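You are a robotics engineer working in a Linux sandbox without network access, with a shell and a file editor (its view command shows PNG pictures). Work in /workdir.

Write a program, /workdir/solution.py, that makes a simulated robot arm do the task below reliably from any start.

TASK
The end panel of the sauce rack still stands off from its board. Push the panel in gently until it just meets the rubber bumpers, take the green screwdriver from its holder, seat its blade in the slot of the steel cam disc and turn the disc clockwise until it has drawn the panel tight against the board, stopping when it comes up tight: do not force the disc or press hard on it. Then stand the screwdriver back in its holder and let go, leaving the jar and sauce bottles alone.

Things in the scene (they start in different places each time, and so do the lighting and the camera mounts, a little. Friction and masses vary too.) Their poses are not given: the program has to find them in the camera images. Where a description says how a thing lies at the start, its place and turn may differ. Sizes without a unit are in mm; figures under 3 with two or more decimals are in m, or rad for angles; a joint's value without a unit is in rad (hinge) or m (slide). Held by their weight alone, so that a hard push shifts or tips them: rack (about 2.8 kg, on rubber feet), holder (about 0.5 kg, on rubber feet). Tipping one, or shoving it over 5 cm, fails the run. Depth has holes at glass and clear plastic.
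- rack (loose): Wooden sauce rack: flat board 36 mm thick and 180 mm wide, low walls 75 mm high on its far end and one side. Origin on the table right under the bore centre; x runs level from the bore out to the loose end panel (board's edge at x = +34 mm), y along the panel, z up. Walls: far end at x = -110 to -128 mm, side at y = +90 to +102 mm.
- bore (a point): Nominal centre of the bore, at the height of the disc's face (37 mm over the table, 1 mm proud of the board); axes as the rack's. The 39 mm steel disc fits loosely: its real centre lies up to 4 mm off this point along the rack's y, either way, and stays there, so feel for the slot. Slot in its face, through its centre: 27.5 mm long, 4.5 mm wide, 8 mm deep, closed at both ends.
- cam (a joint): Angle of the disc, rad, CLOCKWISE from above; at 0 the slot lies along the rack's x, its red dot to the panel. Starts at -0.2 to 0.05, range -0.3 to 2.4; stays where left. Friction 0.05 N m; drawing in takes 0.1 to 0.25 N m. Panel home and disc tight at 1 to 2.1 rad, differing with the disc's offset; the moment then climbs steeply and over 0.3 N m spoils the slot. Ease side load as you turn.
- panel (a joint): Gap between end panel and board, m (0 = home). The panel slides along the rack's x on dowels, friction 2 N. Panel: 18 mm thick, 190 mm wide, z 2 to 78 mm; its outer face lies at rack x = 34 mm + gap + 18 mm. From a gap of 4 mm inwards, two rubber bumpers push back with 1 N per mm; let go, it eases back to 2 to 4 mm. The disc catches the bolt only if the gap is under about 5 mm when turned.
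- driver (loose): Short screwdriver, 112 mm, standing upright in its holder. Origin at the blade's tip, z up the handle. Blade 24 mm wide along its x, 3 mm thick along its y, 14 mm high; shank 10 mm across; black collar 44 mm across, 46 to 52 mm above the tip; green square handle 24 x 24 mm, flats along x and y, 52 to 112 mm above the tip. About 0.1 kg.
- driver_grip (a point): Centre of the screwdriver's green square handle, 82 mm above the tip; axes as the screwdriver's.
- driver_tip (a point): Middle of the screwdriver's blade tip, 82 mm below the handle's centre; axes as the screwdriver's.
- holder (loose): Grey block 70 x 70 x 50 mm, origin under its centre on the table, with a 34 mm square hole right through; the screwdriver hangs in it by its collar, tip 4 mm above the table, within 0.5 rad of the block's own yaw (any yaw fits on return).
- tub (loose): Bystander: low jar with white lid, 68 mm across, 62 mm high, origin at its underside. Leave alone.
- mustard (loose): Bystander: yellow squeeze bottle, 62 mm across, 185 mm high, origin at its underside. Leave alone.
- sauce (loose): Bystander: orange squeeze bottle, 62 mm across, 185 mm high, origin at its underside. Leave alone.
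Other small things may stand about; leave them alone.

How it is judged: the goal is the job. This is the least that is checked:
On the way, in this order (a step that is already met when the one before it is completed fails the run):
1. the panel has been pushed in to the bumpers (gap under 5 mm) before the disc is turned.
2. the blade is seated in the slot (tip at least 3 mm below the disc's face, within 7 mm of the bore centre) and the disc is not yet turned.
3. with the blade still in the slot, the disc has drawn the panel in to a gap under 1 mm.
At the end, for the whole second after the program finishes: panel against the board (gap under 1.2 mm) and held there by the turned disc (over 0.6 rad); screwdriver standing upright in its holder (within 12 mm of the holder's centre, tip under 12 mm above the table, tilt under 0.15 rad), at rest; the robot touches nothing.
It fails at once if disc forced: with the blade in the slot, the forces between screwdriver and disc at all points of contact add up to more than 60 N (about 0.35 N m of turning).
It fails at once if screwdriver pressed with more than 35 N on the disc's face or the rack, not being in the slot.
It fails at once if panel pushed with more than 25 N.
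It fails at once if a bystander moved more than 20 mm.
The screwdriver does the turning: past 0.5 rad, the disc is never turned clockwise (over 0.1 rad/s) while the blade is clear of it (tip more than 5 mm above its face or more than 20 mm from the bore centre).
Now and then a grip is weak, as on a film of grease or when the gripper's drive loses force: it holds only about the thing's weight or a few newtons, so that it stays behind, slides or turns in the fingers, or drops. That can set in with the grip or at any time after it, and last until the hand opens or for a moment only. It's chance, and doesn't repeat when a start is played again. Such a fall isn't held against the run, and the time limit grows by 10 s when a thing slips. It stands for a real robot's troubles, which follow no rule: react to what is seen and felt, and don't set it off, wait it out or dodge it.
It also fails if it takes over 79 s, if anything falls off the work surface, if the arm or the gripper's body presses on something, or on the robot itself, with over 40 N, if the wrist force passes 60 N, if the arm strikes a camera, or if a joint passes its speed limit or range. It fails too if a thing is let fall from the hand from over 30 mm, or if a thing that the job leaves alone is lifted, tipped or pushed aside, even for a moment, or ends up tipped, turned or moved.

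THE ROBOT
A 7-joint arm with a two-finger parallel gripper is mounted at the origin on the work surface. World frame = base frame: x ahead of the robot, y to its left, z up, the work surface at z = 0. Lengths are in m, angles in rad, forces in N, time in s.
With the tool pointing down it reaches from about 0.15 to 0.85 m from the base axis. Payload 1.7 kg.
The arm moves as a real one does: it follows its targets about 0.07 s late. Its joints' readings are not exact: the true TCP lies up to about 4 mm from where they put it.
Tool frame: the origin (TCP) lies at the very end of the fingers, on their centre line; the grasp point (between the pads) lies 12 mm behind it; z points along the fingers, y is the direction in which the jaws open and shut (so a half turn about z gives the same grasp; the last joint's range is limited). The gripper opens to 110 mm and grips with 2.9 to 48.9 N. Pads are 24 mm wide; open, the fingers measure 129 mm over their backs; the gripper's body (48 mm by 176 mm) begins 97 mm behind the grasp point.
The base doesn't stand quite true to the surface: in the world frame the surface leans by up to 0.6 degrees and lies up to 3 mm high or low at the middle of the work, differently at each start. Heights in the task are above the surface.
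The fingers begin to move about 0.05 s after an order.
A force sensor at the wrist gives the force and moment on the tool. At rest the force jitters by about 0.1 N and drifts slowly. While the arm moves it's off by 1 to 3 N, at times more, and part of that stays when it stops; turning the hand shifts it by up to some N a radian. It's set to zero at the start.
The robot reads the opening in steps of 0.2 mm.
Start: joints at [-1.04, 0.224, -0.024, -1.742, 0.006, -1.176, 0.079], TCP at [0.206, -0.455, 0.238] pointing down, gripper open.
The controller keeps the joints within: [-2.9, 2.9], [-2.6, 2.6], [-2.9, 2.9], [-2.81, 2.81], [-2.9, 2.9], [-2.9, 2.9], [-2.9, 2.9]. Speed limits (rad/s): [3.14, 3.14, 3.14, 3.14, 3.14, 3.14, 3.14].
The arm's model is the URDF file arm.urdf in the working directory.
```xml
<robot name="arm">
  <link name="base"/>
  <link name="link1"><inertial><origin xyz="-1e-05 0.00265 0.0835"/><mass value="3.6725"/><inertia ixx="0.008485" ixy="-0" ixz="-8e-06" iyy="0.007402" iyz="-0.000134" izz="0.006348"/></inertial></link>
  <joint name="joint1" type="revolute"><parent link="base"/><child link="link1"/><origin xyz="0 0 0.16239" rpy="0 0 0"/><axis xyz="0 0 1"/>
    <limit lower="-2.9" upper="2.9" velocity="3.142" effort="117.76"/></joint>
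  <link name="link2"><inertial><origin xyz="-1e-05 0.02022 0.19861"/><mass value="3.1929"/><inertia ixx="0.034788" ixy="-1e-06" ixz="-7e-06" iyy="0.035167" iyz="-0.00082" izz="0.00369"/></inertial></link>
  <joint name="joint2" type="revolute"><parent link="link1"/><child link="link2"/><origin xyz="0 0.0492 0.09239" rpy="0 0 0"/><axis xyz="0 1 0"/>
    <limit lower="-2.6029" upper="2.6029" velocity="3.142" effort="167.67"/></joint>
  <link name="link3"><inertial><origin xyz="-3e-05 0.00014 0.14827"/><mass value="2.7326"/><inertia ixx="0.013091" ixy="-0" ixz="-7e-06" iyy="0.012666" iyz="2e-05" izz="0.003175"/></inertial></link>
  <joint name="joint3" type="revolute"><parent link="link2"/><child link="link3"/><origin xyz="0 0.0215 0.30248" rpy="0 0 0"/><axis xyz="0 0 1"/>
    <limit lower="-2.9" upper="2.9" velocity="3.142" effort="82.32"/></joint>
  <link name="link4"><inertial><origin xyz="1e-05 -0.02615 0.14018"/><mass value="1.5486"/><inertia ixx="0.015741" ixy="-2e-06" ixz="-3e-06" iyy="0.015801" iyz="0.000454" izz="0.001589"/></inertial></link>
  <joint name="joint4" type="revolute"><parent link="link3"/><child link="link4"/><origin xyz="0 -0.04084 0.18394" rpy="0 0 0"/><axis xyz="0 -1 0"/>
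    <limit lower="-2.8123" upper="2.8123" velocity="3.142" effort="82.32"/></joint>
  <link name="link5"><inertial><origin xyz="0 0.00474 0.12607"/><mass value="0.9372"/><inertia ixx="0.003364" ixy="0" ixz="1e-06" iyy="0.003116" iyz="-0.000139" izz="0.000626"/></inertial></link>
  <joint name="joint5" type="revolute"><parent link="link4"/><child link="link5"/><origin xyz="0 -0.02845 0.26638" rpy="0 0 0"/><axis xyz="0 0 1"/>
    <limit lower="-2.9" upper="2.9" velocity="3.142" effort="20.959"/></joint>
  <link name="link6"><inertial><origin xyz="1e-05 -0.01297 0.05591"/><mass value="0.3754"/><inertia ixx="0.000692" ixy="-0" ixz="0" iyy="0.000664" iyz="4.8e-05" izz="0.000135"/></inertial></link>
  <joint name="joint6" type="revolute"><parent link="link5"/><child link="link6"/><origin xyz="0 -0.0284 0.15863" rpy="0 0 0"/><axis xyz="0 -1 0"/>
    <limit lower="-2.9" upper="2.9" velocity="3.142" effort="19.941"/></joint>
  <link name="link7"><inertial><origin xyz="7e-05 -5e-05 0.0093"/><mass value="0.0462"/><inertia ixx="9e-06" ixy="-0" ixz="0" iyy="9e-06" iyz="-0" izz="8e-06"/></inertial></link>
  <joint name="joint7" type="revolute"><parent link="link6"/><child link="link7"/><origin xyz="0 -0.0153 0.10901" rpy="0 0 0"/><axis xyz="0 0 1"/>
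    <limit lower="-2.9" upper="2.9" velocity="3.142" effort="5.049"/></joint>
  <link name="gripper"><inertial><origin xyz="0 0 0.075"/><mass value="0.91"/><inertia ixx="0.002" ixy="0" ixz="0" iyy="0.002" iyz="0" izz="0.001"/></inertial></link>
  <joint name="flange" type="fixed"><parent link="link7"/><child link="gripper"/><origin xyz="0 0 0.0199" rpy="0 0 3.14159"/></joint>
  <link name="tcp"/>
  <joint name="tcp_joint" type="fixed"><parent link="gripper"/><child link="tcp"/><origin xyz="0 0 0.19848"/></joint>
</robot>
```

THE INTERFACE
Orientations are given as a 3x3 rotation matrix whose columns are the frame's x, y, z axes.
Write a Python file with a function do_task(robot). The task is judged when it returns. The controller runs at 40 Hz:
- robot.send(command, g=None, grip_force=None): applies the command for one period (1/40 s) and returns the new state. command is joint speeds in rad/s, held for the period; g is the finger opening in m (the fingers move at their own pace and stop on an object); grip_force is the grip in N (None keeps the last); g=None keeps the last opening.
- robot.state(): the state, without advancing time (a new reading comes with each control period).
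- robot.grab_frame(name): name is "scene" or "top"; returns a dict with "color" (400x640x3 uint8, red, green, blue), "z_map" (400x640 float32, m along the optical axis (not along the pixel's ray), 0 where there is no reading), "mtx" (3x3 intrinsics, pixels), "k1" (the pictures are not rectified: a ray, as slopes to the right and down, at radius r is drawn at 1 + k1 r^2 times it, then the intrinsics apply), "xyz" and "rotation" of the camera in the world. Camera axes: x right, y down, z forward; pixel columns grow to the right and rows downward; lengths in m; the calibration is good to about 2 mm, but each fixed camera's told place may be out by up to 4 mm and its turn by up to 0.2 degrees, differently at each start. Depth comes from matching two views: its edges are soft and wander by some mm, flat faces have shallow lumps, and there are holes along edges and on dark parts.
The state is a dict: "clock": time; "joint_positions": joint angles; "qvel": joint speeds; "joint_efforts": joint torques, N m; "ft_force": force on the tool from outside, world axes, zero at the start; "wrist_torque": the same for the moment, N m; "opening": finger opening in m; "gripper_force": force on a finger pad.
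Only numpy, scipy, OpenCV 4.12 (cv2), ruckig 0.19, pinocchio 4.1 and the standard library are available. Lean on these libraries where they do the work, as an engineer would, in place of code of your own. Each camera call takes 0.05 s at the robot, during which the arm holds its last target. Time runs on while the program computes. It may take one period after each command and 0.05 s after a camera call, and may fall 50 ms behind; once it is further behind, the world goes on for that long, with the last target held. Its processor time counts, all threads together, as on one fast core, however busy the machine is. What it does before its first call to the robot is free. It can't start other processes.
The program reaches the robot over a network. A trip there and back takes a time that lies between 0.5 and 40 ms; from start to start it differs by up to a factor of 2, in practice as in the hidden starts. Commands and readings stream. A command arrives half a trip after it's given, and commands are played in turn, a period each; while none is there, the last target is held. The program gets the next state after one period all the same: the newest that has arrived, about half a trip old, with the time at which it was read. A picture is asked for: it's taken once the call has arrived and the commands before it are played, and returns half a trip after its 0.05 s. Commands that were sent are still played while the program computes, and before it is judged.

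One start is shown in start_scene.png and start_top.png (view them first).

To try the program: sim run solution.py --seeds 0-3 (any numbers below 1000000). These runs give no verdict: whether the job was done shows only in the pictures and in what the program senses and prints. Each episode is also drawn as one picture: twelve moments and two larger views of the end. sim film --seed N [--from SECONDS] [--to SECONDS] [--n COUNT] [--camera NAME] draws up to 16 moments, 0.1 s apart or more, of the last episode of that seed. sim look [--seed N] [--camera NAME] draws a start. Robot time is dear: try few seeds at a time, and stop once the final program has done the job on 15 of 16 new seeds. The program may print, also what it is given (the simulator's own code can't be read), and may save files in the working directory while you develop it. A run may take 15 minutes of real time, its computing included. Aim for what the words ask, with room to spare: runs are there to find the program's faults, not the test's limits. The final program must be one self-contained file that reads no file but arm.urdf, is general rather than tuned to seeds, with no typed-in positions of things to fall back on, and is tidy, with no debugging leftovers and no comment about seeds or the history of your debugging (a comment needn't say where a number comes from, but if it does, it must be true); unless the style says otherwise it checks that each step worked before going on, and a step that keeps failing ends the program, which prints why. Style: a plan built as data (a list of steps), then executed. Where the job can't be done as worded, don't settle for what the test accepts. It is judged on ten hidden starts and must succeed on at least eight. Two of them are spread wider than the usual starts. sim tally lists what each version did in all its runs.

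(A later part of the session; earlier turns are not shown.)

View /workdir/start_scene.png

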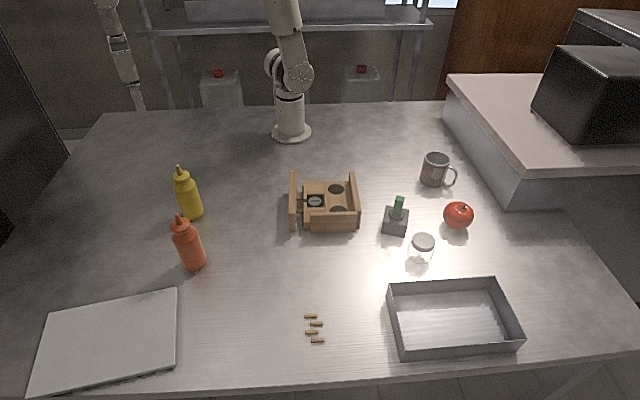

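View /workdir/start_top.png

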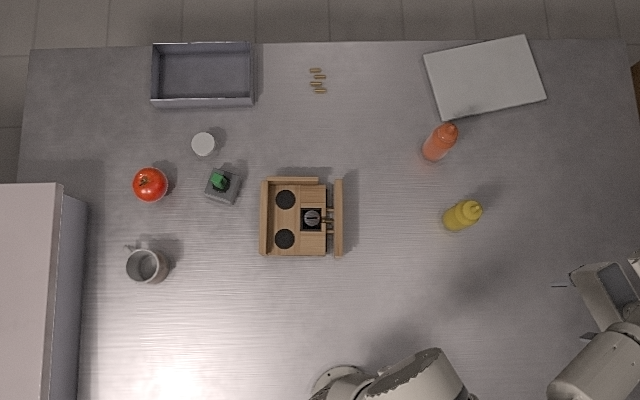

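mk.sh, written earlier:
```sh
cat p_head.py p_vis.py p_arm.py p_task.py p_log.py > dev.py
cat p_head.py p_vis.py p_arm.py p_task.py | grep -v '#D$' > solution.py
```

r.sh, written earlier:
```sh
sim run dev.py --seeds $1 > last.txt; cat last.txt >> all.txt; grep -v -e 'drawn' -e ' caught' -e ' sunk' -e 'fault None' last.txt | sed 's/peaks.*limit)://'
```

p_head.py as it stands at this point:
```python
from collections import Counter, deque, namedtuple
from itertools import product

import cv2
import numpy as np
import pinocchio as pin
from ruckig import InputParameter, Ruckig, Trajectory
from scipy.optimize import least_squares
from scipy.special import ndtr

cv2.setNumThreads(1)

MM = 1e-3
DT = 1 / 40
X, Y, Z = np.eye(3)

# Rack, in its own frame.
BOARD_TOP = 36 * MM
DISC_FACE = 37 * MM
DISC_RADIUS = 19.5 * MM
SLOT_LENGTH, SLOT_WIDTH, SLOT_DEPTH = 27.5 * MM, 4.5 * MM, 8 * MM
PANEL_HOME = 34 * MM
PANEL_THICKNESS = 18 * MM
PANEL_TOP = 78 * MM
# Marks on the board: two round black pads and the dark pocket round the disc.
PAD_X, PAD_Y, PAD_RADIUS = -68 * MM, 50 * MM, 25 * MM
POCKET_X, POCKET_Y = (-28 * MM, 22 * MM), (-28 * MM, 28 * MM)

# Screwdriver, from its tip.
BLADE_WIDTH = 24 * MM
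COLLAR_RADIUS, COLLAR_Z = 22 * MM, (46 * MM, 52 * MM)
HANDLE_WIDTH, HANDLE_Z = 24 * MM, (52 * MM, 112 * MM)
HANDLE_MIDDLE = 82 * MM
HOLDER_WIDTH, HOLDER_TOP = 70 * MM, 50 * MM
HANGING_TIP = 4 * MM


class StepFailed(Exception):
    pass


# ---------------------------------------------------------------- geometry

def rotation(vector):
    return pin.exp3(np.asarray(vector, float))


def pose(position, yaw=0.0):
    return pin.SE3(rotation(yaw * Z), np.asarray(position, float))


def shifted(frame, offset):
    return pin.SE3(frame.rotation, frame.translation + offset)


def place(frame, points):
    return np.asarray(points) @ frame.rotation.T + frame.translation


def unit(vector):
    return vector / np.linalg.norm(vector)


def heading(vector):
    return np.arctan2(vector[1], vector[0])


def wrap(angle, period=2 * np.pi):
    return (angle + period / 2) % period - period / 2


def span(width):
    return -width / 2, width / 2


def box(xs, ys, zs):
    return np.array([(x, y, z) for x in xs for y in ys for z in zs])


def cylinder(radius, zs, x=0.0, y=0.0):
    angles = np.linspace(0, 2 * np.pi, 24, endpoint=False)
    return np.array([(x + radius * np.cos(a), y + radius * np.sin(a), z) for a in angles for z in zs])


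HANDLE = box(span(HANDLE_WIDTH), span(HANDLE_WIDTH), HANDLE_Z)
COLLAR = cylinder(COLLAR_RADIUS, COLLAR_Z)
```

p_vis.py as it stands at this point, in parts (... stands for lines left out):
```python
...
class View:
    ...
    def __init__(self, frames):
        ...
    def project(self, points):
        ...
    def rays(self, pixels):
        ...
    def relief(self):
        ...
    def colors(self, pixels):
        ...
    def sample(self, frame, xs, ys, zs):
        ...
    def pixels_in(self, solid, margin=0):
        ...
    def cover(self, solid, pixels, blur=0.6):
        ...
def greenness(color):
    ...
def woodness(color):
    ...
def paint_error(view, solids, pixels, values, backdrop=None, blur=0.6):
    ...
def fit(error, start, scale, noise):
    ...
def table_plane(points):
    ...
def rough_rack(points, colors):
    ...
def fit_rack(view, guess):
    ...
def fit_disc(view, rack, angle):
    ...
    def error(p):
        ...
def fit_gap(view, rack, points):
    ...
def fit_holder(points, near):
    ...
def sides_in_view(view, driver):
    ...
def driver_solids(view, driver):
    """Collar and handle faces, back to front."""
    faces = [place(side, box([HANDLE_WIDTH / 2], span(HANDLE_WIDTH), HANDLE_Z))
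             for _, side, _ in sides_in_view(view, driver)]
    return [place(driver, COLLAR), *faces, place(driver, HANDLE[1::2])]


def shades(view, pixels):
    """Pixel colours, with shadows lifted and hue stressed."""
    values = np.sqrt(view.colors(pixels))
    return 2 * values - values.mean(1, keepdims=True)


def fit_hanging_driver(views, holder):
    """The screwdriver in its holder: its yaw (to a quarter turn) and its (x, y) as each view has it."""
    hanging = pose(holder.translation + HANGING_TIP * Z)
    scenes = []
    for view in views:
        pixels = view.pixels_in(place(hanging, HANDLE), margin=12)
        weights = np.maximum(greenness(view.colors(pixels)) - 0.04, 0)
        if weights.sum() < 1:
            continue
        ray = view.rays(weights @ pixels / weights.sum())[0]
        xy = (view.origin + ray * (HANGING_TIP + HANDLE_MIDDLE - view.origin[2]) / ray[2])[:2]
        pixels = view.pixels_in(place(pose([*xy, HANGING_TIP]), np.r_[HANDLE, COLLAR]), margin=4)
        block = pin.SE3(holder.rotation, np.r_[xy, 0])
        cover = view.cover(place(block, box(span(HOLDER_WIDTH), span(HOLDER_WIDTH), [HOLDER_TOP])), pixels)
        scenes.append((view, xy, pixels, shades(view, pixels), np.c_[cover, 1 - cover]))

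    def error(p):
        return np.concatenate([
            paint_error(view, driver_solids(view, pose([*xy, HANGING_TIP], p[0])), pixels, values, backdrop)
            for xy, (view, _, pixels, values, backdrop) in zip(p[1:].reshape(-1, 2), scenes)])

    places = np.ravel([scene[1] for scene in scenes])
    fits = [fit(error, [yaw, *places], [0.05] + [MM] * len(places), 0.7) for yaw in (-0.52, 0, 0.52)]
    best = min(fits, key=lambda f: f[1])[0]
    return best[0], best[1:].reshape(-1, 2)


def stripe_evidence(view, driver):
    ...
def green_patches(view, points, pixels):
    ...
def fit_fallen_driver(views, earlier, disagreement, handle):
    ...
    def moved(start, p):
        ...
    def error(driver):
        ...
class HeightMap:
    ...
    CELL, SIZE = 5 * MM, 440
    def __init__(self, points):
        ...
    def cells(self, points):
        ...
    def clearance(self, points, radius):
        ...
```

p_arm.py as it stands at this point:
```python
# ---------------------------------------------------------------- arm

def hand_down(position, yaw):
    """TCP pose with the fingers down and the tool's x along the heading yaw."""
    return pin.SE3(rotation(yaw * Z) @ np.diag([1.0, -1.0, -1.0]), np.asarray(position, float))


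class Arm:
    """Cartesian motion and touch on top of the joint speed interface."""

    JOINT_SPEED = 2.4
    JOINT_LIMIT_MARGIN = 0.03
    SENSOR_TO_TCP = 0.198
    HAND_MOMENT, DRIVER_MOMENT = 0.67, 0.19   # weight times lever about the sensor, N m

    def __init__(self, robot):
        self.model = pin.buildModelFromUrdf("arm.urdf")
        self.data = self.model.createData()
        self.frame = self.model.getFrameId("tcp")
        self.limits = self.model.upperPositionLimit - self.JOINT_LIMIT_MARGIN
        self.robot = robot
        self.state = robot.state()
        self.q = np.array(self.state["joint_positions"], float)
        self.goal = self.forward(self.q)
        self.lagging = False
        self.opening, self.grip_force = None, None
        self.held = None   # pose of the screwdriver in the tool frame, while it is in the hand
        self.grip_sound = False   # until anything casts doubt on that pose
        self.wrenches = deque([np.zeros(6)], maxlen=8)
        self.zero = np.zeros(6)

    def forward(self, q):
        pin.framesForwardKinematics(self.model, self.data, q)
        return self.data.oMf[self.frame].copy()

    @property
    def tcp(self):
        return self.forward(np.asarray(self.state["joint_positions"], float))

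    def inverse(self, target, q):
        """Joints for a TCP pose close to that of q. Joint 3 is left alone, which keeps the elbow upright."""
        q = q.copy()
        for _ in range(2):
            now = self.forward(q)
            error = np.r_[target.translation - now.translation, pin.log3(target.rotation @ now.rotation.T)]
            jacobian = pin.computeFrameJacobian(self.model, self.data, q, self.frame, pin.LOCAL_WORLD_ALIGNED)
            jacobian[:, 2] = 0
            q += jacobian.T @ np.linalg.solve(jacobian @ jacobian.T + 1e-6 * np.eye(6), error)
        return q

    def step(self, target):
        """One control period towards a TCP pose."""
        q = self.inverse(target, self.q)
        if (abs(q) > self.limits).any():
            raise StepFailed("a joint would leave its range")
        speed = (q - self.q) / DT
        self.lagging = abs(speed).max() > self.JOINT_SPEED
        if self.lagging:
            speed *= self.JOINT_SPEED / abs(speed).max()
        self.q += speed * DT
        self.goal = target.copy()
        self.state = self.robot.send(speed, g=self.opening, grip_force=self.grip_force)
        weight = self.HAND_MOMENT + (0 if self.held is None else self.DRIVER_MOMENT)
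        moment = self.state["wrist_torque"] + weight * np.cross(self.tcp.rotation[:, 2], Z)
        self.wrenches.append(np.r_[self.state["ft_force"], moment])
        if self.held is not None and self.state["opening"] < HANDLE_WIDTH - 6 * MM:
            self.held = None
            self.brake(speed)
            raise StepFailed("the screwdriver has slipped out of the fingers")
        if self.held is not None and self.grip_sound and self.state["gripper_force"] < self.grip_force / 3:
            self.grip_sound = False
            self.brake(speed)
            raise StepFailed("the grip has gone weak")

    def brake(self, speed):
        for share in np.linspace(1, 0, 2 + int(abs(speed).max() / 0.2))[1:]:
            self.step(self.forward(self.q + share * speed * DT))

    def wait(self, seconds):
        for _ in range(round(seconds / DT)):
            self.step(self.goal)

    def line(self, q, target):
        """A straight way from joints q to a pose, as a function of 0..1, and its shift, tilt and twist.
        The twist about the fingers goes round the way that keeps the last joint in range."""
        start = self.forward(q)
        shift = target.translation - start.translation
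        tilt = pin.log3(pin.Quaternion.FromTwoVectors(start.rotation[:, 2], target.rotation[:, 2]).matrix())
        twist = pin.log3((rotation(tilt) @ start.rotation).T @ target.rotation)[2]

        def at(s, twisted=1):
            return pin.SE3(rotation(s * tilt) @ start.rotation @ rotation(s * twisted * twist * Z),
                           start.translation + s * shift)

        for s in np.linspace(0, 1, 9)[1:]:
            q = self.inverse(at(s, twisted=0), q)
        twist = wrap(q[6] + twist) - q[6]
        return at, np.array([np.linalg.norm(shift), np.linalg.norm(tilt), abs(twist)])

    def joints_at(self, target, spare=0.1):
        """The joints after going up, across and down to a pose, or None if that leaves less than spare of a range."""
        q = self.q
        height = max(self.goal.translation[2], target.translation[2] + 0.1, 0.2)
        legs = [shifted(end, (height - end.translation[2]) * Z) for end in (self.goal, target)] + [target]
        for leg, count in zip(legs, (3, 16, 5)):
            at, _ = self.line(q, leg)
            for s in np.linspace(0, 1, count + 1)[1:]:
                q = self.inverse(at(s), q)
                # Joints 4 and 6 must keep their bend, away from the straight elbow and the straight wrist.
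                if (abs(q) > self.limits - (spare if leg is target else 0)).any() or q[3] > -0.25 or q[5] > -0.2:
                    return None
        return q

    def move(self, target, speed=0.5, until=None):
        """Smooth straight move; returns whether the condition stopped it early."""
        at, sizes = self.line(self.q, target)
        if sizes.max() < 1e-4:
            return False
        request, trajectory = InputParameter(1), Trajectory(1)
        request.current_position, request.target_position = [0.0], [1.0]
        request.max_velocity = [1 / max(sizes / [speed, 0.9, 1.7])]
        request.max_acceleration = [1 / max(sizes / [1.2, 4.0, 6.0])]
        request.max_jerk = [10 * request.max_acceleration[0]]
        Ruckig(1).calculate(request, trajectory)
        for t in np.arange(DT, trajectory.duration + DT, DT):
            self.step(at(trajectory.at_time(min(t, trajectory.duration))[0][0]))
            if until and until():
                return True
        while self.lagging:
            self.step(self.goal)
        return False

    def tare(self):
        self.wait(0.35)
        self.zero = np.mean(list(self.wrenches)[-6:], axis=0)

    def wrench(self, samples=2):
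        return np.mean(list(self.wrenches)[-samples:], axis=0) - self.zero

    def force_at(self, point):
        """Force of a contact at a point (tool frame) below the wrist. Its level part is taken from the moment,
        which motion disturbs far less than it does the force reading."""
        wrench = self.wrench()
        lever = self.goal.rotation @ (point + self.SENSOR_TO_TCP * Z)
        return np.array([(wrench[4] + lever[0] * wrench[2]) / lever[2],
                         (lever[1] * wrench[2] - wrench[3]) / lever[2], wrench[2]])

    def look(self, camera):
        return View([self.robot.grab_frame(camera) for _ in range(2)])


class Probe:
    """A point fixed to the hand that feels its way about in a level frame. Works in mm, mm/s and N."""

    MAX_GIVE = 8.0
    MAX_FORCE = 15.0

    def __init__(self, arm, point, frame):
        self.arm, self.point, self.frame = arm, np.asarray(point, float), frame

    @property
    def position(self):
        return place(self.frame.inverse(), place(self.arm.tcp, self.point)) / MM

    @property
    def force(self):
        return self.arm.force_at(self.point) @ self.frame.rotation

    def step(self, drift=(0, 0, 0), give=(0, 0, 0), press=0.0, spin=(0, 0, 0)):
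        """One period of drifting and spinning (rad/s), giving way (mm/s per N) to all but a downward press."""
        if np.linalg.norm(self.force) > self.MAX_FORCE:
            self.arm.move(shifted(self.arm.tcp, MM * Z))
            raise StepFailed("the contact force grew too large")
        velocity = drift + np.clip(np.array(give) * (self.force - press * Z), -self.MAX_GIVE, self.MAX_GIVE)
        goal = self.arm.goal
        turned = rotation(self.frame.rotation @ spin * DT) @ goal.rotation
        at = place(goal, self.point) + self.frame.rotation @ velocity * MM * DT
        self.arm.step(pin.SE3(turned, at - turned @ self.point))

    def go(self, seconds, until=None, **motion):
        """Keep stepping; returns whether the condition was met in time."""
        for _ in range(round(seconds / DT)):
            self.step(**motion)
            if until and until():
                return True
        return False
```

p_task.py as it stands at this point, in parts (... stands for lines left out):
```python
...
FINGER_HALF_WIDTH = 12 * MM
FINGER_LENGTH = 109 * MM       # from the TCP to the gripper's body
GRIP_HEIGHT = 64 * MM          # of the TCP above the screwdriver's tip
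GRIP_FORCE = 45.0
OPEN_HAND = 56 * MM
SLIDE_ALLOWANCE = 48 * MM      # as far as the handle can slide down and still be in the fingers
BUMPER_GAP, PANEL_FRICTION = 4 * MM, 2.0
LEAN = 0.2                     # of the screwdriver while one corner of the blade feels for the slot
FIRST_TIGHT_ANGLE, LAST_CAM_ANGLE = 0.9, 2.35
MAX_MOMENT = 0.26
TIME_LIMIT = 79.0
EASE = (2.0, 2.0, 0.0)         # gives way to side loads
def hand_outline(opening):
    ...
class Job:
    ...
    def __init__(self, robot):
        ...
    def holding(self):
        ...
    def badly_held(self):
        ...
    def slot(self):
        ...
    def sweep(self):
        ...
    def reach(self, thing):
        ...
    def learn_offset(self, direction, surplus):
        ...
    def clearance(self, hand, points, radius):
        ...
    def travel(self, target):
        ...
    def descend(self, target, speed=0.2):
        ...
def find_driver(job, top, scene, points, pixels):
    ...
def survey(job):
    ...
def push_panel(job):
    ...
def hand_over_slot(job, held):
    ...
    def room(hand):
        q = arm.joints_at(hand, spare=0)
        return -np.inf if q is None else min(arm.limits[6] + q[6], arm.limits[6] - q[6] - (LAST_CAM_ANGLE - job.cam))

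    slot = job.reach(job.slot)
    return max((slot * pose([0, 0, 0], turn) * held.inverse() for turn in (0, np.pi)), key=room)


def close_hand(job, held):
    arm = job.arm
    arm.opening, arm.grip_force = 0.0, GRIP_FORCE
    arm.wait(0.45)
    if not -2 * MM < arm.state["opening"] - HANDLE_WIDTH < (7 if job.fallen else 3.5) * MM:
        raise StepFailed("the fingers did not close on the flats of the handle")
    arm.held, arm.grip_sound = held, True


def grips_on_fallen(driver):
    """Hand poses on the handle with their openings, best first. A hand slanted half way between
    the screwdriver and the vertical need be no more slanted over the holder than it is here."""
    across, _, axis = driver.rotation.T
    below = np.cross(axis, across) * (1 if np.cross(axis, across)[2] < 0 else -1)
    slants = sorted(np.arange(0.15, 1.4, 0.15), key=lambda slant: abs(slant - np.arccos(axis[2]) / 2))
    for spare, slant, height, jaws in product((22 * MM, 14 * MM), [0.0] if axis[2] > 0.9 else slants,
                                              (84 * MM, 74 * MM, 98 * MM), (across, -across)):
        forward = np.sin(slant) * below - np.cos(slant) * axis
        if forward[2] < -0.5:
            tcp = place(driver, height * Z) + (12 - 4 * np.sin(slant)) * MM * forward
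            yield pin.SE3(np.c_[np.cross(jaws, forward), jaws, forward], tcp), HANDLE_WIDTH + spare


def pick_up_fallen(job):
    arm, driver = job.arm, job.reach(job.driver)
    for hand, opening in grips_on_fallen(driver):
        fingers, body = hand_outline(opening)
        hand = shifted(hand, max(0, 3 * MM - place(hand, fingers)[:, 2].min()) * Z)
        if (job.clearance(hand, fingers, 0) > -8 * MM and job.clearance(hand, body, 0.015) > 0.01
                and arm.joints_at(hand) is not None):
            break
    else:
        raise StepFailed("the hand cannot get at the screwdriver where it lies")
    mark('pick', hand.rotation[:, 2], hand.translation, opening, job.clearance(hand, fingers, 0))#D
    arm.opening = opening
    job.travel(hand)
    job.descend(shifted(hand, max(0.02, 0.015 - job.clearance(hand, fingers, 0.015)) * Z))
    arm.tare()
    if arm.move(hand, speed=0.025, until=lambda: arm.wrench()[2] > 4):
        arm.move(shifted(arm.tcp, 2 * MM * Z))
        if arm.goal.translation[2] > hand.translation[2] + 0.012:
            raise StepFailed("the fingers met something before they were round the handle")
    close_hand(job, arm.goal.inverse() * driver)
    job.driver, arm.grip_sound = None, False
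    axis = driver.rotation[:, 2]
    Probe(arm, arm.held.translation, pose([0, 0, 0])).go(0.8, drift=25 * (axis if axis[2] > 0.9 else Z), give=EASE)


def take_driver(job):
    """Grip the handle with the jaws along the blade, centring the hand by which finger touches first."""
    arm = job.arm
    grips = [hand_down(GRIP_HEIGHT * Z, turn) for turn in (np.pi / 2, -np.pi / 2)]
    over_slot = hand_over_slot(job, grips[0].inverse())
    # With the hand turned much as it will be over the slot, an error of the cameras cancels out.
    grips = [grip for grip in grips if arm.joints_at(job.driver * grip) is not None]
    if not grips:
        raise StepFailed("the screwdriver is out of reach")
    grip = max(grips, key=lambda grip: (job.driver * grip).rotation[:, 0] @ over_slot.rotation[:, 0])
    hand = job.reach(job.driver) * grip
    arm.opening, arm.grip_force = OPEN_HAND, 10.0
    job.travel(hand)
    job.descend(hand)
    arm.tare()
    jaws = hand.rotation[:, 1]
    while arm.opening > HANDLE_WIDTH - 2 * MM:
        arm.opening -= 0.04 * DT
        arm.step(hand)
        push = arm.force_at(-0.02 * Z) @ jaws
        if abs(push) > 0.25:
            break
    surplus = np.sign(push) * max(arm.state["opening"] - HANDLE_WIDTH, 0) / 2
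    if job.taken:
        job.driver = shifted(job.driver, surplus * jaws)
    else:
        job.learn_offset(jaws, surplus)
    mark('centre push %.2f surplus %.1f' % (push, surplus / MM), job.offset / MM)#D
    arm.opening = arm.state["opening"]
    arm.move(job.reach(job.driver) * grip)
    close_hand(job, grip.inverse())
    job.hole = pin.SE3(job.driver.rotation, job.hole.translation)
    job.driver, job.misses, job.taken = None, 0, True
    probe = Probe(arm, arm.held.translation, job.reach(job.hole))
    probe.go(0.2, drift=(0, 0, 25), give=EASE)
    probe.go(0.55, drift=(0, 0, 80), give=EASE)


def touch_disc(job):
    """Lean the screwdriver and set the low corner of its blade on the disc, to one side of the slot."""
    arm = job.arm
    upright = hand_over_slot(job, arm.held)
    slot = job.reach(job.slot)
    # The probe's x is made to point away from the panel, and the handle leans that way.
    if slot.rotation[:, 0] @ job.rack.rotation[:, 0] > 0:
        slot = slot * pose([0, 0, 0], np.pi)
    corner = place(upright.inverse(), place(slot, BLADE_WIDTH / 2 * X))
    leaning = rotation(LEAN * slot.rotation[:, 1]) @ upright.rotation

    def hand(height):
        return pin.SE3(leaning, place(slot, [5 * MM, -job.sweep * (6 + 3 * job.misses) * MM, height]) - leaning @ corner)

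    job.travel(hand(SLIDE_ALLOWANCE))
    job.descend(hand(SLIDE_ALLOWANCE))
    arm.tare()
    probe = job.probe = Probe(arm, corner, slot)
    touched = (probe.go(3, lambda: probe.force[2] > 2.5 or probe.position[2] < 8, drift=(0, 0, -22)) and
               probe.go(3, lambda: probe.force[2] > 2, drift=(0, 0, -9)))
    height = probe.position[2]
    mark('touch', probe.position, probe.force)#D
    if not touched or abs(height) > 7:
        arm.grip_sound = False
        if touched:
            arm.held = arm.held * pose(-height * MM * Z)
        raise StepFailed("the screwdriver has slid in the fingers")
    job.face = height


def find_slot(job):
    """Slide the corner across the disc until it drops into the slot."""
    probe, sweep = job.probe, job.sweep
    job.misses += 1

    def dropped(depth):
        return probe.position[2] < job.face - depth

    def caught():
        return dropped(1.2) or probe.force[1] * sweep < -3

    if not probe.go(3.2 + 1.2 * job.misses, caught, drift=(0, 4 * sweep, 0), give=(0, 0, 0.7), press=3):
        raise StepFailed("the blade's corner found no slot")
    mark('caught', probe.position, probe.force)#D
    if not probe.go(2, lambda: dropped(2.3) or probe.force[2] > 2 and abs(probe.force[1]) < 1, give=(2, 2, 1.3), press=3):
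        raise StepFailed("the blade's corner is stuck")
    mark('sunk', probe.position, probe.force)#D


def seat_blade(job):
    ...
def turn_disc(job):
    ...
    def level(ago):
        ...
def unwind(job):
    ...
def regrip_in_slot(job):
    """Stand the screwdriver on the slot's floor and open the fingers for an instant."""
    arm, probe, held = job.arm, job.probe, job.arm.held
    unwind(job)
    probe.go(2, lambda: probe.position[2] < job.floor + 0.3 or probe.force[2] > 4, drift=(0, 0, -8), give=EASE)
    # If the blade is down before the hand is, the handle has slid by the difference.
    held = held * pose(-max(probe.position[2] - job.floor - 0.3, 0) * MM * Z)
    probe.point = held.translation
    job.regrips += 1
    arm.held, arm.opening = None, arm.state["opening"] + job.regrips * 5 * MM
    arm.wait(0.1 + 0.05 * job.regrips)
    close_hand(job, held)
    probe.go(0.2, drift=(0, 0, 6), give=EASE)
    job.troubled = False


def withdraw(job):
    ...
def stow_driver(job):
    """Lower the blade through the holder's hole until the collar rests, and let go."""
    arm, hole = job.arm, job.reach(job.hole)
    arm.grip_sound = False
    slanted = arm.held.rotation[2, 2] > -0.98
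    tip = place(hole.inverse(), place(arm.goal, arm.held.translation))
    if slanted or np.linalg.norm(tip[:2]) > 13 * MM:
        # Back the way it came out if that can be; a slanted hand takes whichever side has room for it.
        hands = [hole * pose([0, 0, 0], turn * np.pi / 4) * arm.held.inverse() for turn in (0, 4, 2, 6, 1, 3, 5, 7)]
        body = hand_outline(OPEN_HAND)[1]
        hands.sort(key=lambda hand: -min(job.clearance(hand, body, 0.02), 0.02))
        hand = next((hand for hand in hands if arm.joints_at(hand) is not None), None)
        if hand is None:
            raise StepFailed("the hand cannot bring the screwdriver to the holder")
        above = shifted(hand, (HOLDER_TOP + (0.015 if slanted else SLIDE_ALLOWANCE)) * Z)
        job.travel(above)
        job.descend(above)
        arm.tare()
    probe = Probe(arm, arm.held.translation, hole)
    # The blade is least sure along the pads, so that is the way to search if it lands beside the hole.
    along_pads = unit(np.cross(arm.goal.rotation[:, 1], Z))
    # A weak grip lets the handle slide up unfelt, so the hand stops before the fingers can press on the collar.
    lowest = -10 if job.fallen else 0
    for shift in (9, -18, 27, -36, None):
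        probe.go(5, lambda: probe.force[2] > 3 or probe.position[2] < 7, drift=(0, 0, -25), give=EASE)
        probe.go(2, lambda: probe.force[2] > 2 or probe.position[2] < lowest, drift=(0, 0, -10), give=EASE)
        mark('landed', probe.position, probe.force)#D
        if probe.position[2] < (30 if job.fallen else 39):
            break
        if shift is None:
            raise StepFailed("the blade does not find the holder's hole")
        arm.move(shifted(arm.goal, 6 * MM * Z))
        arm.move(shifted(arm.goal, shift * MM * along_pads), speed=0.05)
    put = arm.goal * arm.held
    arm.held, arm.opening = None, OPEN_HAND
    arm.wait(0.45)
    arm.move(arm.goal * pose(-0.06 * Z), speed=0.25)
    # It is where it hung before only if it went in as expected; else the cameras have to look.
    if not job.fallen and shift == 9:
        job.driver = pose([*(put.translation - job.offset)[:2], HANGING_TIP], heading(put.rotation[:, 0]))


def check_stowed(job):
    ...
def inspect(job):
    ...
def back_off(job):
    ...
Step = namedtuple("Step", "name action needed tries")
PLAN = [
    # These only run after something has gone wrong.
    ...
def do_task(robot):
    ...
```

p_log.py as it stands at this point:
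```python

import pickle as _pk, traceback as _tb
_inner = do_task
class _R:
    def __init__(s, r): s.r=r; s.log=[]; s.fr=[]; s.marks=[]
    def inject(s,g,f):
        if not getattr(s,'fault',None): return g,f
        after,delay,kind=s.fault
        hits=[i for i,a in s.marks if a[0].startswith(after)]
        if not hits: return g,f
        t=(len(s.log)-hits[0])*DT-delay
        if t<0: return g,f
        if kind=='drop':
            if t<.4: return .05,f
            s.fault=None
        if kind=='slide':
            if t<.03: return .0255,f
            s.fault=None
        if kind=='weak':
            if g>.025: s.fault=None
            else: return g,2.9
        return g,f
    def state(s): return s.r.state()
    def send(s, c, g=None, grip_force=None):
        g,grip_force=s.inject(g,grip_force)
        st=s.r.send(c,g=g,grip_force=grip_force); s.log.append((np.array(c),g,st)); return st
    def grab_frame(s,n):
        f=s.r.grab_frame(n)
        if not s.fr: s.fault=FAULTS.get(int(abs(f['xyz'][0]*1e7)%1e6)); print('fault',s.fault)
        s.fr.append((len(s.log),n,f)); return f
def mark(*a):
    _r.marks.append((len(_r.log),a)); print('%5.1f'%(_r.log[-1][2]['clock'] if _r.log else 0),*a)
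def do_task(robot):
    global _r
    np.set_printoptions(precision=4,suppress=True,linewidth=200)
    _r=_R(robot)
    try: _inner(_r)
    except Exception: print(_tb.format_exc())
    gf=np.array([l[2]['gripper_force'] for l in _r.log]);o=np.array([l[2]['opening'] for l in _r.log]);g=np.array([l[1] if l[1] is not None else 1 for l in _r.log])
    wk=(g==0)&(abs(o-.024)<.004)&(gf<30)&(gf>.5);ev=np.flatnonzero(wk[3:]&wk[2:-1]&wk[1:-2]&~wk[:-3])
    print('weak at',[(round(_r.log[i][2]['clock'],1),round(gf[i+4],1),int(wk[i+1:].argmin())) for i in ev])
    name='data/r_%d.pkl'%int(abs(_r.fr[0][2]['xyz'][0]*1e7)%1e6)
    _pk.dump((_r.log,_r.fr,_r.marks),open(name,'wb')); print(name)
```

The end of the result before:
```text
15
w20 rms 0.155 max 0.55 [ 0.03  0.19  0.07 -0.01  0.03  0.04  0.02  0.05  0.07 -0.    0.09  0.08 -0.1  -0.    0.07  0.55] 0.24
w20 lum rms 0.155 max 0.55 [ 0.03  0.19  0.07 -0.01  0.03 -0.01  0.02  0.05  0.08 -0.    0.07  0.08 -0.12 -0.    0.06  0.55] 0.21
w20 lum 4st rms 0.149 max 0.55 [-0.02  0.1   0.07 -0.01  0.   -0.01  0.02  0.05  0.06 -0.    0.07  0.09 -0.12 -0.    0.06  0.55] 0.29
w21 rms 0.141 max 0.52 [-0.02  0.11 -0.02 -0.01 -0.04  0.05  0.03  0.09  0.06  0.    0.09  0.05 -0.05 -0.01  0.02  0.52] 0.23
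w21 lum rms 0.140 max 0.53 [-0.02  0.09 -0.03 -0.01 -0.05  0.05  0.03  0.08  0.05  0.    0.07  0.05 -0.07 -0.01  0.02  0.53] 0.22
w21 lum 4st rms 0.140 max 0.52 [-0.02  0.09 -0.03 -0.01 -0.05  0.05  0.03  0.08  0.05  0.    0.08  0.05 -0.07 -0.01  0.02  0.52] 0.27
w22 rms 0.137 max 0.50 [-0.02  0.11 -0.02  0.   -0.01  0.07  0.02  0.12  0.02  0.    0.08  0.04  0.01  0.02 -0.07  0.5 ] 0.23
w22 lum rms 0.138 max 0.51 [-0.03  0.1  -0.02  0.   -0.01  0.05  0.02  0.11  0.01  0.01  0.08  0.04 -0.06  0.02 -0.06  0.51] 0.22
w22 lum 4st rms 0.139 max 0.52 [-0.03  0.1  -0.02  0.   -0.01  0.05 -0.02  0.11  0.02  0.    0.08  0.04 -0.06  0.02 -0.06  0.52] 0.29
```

```bash
cd /workdir; python3 - <<'E'
def rep(a,b):
    global s
    assert a in s,a
    s=s.replace(a,b)
def sub(a,b,new):
    global s
    i=s.index(a);j=s.index(b,i);s=s[:i]+new+s[j:]
s=open('p_head.py').read()
rep("HANDLE_MIDDLE = 82 * MM\n","HANDLE_MIDDLE = 82 * MM\nHANDLE_AS_SEEN = 21.5 * MM   # the pictures show it a little narrower than it is\n")
rep("HANDLE = box(span(HANDLE_WIDTH), span(HANDLE_WIDTH), HANDLE_Z)","HANDLE = box(span(HANDLE_AS_SEEN), span(HANDLE_AS_SEEN), HANDLE_Z)")
open('p_head.py','w').write(s)
s=open('p_vis.py').read()
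s=s.replace("HANDLE_WIDTH","HANDLE_AS_SEEN")
sub("def shades","def fit_hanging",'''def shades(view, pixels):
    """Pixel colours, with the shadows lifted."""
    return np.sqrt(view.colors(pixels))


''')
open('p_vis.py','w').write(s)
s=open('p_arm.py').read()
rep('''self.state["gripper_force"] < self.grip_force / 3:''','''max(self.pinches) < 0.75 * self.grip_force:''')
rep("        self.zero = np.zeros(6)\n","        self.pinches = deque(maxlen=2)\n        self.zero = np.zeros(6)\n")
rep("        if self.held is not None and self.state[","        self.pinches.append(self.state[\"gripper_force\"])\n        if self.held is not None and self.state[")
open('p_arm.py','w').write(s)
s=open('p_task.py').read()
sub("def close_hand","def grips_on_fallen",'''def close_hand(arm):
    """Grip; returns by how much the fingers stand wider than the handle's flats."""
    arm.opening, arm.grip_force = 0.0, GRIP_FORCE
    arm.wait(0.45)
    excess = arm.state["opening"] - HANDLE_WIDTH
    if not -2 * MM < excess < 11 * MM:
        raise StepFailed("the fingers did not close on the handle")
    return excess


''')
rep("    close_hand(job, arm.goal.inverse() * driver)\n    job.driver, arm.grip_sound = None, False\n","    close_hand(arm)\n    job.driver, arm.held, arm.grip_sound = None, arm.goal.inverse() * driver, False\n")
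rep("    close_hand(job, held)\n","    close_hand(arm)\n    arm.held, arm.grip_sound = held, True\n")
sub("def take_driver","def touch_disc",'''def feel_handle(arm):
    """Close slowly until one finger touches; returns how far the handle is off centre along the jaws."""
    arm.tare()
    while arm.opening > HANDLE_WIDTH - 2 * MM:
        arm.opening -= 0.04 * DT
        arm.wait(DT)
        push = arm.force_at(-0.02 * Z) @ arm.goal.rotation[:, 1]
        if abs(push) > 0.25:
            arm.opening = arm.state["opening"]
            return np.sign(push) * max(arm.opening - HANDLE_WIDTH, 0) / 2
    return 0.0


def square_grip(arm, excess):
    """Friction can lock the fingers on the handle's corners. The opening tells by what angle, and a trial which way."""
    way = 1
    for _ in range(5):
        if excess < 0.8 * MM:
            return
        angle = np.arcsin(min((1 + excess / HANDLE_WIDTH) / np.sqrt(2), 1)) - np.pi / 4
        arm.opening = HANDLE_WIDTH + 14 * MM
        arm.wait(0.2)
        arm.move(arm.goal * pose([0, 0, 0], way * angle))
        before, excess = excess, close_hand(arm)
        mark('square %.1f -> %.1f' % (before / MM, excess / MM))#D
        if excess > before:
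            way = -way
    if excess > 2 * MM:
        raise StepFailed("the fingers do not come to lie on the handle's flats")


def take_driver(job):
    """Grip the handle with the jaws along the blade, and lift it out of the holder."""
    arm = job.arm
    grips = [hand_down(GRIP_HEIGHT * Z, turn) for turn in (np.pi / 2, -np.pi / 2)]
    over_slot = hand_over_slot(job, grips[0].inverse())
    grips = [grip for grip in grips if arm.joints_at(job.driver * grip, spare=0.35) is not None]
    if not grips:
        raise StepFailed("the screwdriver is out of reach")
    # With the hand turned much as it will be over the slot, an error of the cameras cancels out.
    grip = max(grips, key=lambda grip: (job.driver * grip).rotation[:, 0] @ over_slot.rotation[:, 0])
    hand = job.reach(job.driver) * grip
    arm.opening, arm.grip_force = OPEN_HAND, 10.0
    if np.linalg.norm((hand.translation - arm.goal.translation)[:2]) > 5 * MM or arm.line(arm.q, hand)[1][1:].max() > 0.1:
        job.travel(hand)
    job.descend(hand)

    jaws, surplus = hand.rotation[:, 1], feel_handle(arm)
    if job.taken:
        job.driver = shifted(job.driver, surplus * jaws)
    else:
        job.learn_offset(jaws, surplus)
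    arm.move(job.reach(job.driver) * grip)
    excess = close_hand(arm)
    mark('centre surplus %.1f excess %.1f' % (surplus / MM, excess / MM), job.offset / MM)#D
    if not job.taken:
        # Held askew, the handle was that much wider, and so seemed further off centre than it was.
        job.offset -= np.sign(surplus) * min(max(excess, 0) / 2, abs(surplus)) * jaws
        arm.move(job.reach(job.driver) * grip)
    job.driver, job.misses, job.taken = None, 0, True
    square_grip(arm, excess)
    arm.held, arm.grip_sound = grip.inverse(), True
    job.hole = pin.SE3((arm.goal * arm.held).rotation, job.hole.translation)
    probe = Probe(arm, arm.held.translation, job.reach(job.hole))
    probe.go(0.2, drift=(0, 0, 25), give=EASE)
    probe.go(0.55, drift=(0, 0, 80), give=EASE)


''')
rep('''    mark('caught', probe.position, probe.force)#D
''','''    mark('caught', probe.position, probe.force)#D
    if probe.force[2] > 2 and abs(probe.force[1]) < 1.5:
        job.arm.grip_sound = False
        raise StepFailed("the hand sinks under load, so the handle is sliding in the fingers")
''')
rep("    arm.move(arm.goal * pose(-0.06 * Z), speed=0.25)\n","    if job.tight or job.fallen:\n        arm.move(arm.goal * pose(-0.06 * Z), speed=0.25)\n")
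open('p_task.py','w').write(s)
s=open('p_log.py').read()
rep("(gf<30)","(gf<38)");rep("round(gf[i+4],1)","float(round(gf[i+4],1))")
open('p_log.py','w').write(s)
E
sh mk.sh; sh r.sh 17,23-29
```

```text
seed 17: ran (41.74 s, 0.92 s of it while the program computed)
   {'wrist_N': 8.55, 'joint_speed': 0.73}
  printed:
      0.0 survey [ 0.5469 -0.0846  0.    ] disc -2.4 cam -0.11 gap 22.9 [0.3618 0.3134 0.004 ] yaw 0.33 stripes 0.059 [ 1.2848 -1.7077  0.    ]
      6.8 pushed fr 2.19 true gap 3.1 vis gap 4.1 [ 0.8082 -7.6449  0.    ]
     11.4 centre surplus -6.3 excess -0.2 [ 6.9751 -7.9166  0.    ]
     18.2 touch [ 4.8545 -6.2997 -1.9028] [0.2619 0.3048 2.2013]
     20.8 end [12.2438 -4.1497 -4.9557] [-1.8263 -0.1713 -0.1079]
     22.6 floor depth 8.0 [-1.7338 -4.1137 -9.8633] [0.1464 0.9719 4.5003]
     27.3 turned cam 1.54 drawing 0.1128177709400176 moment 0.187
     35.4 landed [ 0.1669 -0.5352  0.8188] [-0.5311 -0.0795  4.1606]
     39.8 survey [ 0.5469 -0.0846  0.    ] disc -2.3 cam 1.45 gap 1.4 [0.3613 0.3121 0.004 ] yaw 0.45 stripes 0.057 [ 6.9751 -7.9166  0.    ]
    Done: the panel is tight and the screwdriver is in its holder.
    weak at []
    data/r_574476.pkl
seed 23: ran (41.39 s, 0.82 s of it while the program computed)
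   {'wrist_N': 6.41, 'joint_speed': 0.64}
  printed:
      0.0 survey [0.5243 0.0419 0.    ] disc -2.0 cam 0.00 gap 12.9 [0.5276 0.2756 0.004 ] yaw -0.02 stripes 0.056 [-1.5077  2.9062  0.    ]
      6.5 pushed fr 2.45 true gap 3.0 vis gap 3.8 [-1.7814  1.7741  0.    ]
     10.8 centre surplus -3.8 excess 0.2 [1.7166 0.9963 0.    ]
     16.9 touch [ 5.3799 -6.6055  2.5612] [0.2495 0.2954 2.8121]
     21.2 end [13.9212  2.0278 -0.471 ] [-1.9892 -0.4145  0.736 ]
     23.1 floor depth 8.0 [-0.1332  1.751  -5.4016] [-0.2287  0.406   4.5575]
     27.6 turned cam 1.58 drawing 0.07343925015480371 moment 0.158
     35.1 landed [0.3549 0.4781 1.5257] [-0.4468 -0.0554  2.6735]
     39.5 survey [0.5243 0.0419 0.    ] disc -2.1 cam 1.45 gap 0.9 [0.5276 0.2752 0.004 ] yaw -0.01 stripes 0.065 [1.6341 0.9977 0.    ]
    Done: the panel is tight and the screwdriver is in its holder.
    weak at []
    data/r_396850.pkl
seed 24: ran (42.47 s, 0.97 s of it while the program computed)
   {'wrist_N': 6.43, 'joint_speed': 0.47}
  printed:
      0.0 survey [ 0.5792 -0.085   0.    ] disc -3.4 cam -0.05 gap 21.1 [0.5301 0.2348 0.004 ] yaw 2.13 stripes 0.066 [ 0.5764 -2.0088  0.    ]
      6.7 pushed fr 2.19 true gap 3.0 vis gap 3.5 [ 0.5596 -8.9892  0.    ]
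     11.5 centre surplus 0.0 excess -0.2 [ 0.5596 -8.9892  0.    ]
     18.1 touch [ 4.7339 -6.5437 -2.1271] [0.2448 0.2944 2.4693]
     22.0 end [11.8225  2.5097 -5.6024] [-2.1061 -0.4648 -0.1776]
     23.9 floor depth 8.1 [ -2.3266   1.8064 -10.2374] [0.3159 0.6427 3.9864]
     27.9 turned cam 1.37 drawing 0.13728543865617462 moment 0.213
     36.1 landed [-0.1927 -0.6496  0.1816] [0.2581 0.4058 3.1408]
     40.5 survey [ 0.5793 -0.085   0.    ] disc -3.1 cam 1.27 gap 0.8 [0.5301 0.2355 0.004 ] yaw 2.05 stripes 0.068 [ 0.5596 -8.9892  0.    ]
    Done: the panel is tight and the screwdriver is in its holder.
    weak at []
    data/r_363741.pkl
seed 25: ran (42.14 s, 1.0 s of it while the program computed)
   {'wrist_N': 6.49, 'joint_speed': 0.65}
  printed:
      0.0 survey [0.5211 0.0139 0.    ] disc -3.4 cam -0.06 gap 20.1 [0.6212 0.3276 0.004 ] yaw 0.39 stripes 0.070 [ 2.0606 -1.5479  0.    ]
      7.1 pushed fr 2.50 true gap 2.9 vis gap 3.6 [ 1.9696 -2.7177  0.    ]
     11.5 centre surplus -6.9 excess -0.0 [ 8.7632 -2.9647  0.    ]
     17.6 touch [ 5.0747 -6.7402  2.6122] [0.3545 0.3865 3.1026]
     21.9 end [14.6956  1.6628 -0.5307] [-2.1012 -0.3066 -0.0047]
     23.7 floor depth 7.8 [ 0.6957  1.221  -5.1687] [0.0069 0.1466 3.1752]
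     27.8 turned cam 1.36 drawing 0.12857473832185365 moment 0.201
     35.6 landed [0.5379 0.1844 1.4185] [-0.4349  0.1522  2.2976]
     40.2 survey [0.5211 0.0139 0.    ] disc -3.5 cam 1.22 gap 0.6 [0.621 0.328 0.004] yaw 0.43 stripes 0.065 [ 8.7632 -2.9647  0.    ]
    Done: the panel is tight and the screwdriver is in its holder.
    weak at []
    data/r_384404.pkl
seed 26: ran (42.82 s, 0.75 s of it while the program computed)
   {'wrist_N': 8.44, 'joint_speed': 0.56}
  printed:
      0.0 survey [0.6049 0.0199 0.    ] disc -2.4 cam -0.05 gap 13.8 [0.3455 0.3132 0.004 ] yaw -0.12 stripes 0.053 [3.0853 0.6375 0.    ]
      6.5 pushed fr 2.49 true gap 3.1 vis gap 3.1 [ 3.4802 -2.5161  0.    ]
     11.8 centre surplus 1.9 excess -0.2 [ 5.223  -2.3335  0.    ]
     18.2 touch [ 4.898  -6.3544  1.5689] [0.2797 0.2631 2.3291]
     21.3 end [12.5767 -1.3773 -1.7122] [-1.8971 -0.0478 -0.1568]
     23.2 floor depth 7.9 [-1.6116 -1.2031 -6.3269] [-0.2597  0.4405  3.79  ]
     27.8 turned cam 1.60 drawing 0.12950127942499104 moment 0.206
     36.5 landed [ 0.3117 -0.136   1.005 ] [-0.279  -0.2552  2.95  ]
     40.9 survey [0.6049 0.0199 0.    ] disc -2.5 cam 1.48 gap -0.3 [0.3457 0.3121 0.004 ] yaw -0.16 stripes 0.067 [ 5.223  -2.3335  0.    ]
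    Done: the panel is tight and the screwdriver is in its holder.
    weak at []
    data/r_613227.pkl
seed 27: ran (44.72 s, 0.91 s of it while the program computed)
   {'wrist_N': 6.38, 'joint_speed': 0.74}
  printed:
      0.0 survey [ 0.4412 -0.036   0.    ] disc 3.1 cam -0.15 gap 21.4 [0.4843 0.3902 0.004 ] yaw 0.07 stripes 0.095 [-1.1914  2.1034  0.    ]
      6.8 pushed fr 2.21 true gap 3.1 vis gap 5.2 [-1.3974  0.2019  0.    ]
     11.4 centre surplus 0.0 excess -0.2 [-1.3974  0.2019  0.    ]
     18.4 touch [ 4.9392 -6.5757 -2.9172] [0.2351 0.3295 2.9198]
     21.9 end [12.791   0.5447 -6.1635] [-1.8529 -0.1839 -0.4041]
     23.7 floor depth 8.1 [ -1.0987   0.3138 -11.0052] [-0.1031  0.2892  3.7606]
     30.1 turned cam 2.05 drawing 0.08826078147185043 moment 0.189
     38.1 landed [0.4456 0.315  0.1878] [-0.3624 -0.1994  3.1758]
     42.8 survey [ 0.4411 -0.036   0.    ] disc 3.5 cam 1.93 gap 1.6 [0.4836 0.3901 0.004 ] yaw 0.00 stripes 0.095 [-1.3974  0.2019  0.    ]
    Done: the panel is tight and the screwdriver is in its holder.
    weak at []
    data/r_232868.pkl
seed 28: ran (18.02 s, 0.92 s of it while the program computed)
   {'wrist_N': 3.22, 'joint_speed': 0.54}
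  printed:
      0.0 survey [0.6549 0.0666 0.    ] disc -1.9 cam -0.10 gap 25.0 [0.4994 0.2632 0.004 ] yaw 0.08 stripes 0.059 [-0.1732  0.1109  0.    ]
      7.0 FAIL
    Could not push the panel in: the panel stopped short of its bumpers.
     10.9 survey [0.6549 0.0666 0.    ] disc -1.9 cam -0.10 gap 8.2 [0.4995 0.2632 0.004 ] yaw 0.07 stripes 0.057 [-0.1732  0.1109  0.    ]
     16.7 FAIL
    Could not push the panel in: the panel stopped short of its bumpers.
    Giving up, as this step keeps failing.
    weak at []
    data/r_470269.pkl
seed 29: ran (45.21 s, 0.94 s of it while the program computed)
   {'wrist_N': 6.41, 'joint_speed': 0.61}
  printed:
      0.0 survey [ 0.4648 -0.1171  0.    ] disc 0.8 cam -0.11 gap 24.4 [0.5931 0.3762 0.004 ] yaw 0.30 stripes 0.073 [ 2.6479 -1.25    0.    ]
      6.9 pushed fr 2.60 true gap 3.0 vis gap 3.8 [ 2.2544 -4.0878  0.    ]
     11.9 centre surplus -3.8 excess -0.2 [ 5.9967 -4.461   0.    ]
     17.9 touch [ 4.9208 -6.3612  5.8847] [0.4175 0.1717 4.0864]
     22.6 end [14.752   1.3341  3.3929] [-2.0003 -0.155   0.4432]
     24.5 floor depth 7.6 [ 0.9854  2.2054 -1.7519] [0.0102 0.9412 4.2285]
     30.4 turned cam 1.95 drawing 0.1055212765327039 moment 0.192
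     38.6 landed [0.25   0.0066 1.5503] [-0.4166  0.0957  3.4358]
     43.3 survey [ 0.4649 -0.1171  0.    ] disc 1.0 cam 1.84 gap 0.5 [0.5923 0.3759 0.004 ] yaw 0.35 stripes 0.072 [ 5.9967 -4.461   0.    ]
    Done: the panel is tight and the screwdriver is in its holder.
    weak at []
    data/r_555134.pkl
8 run
```

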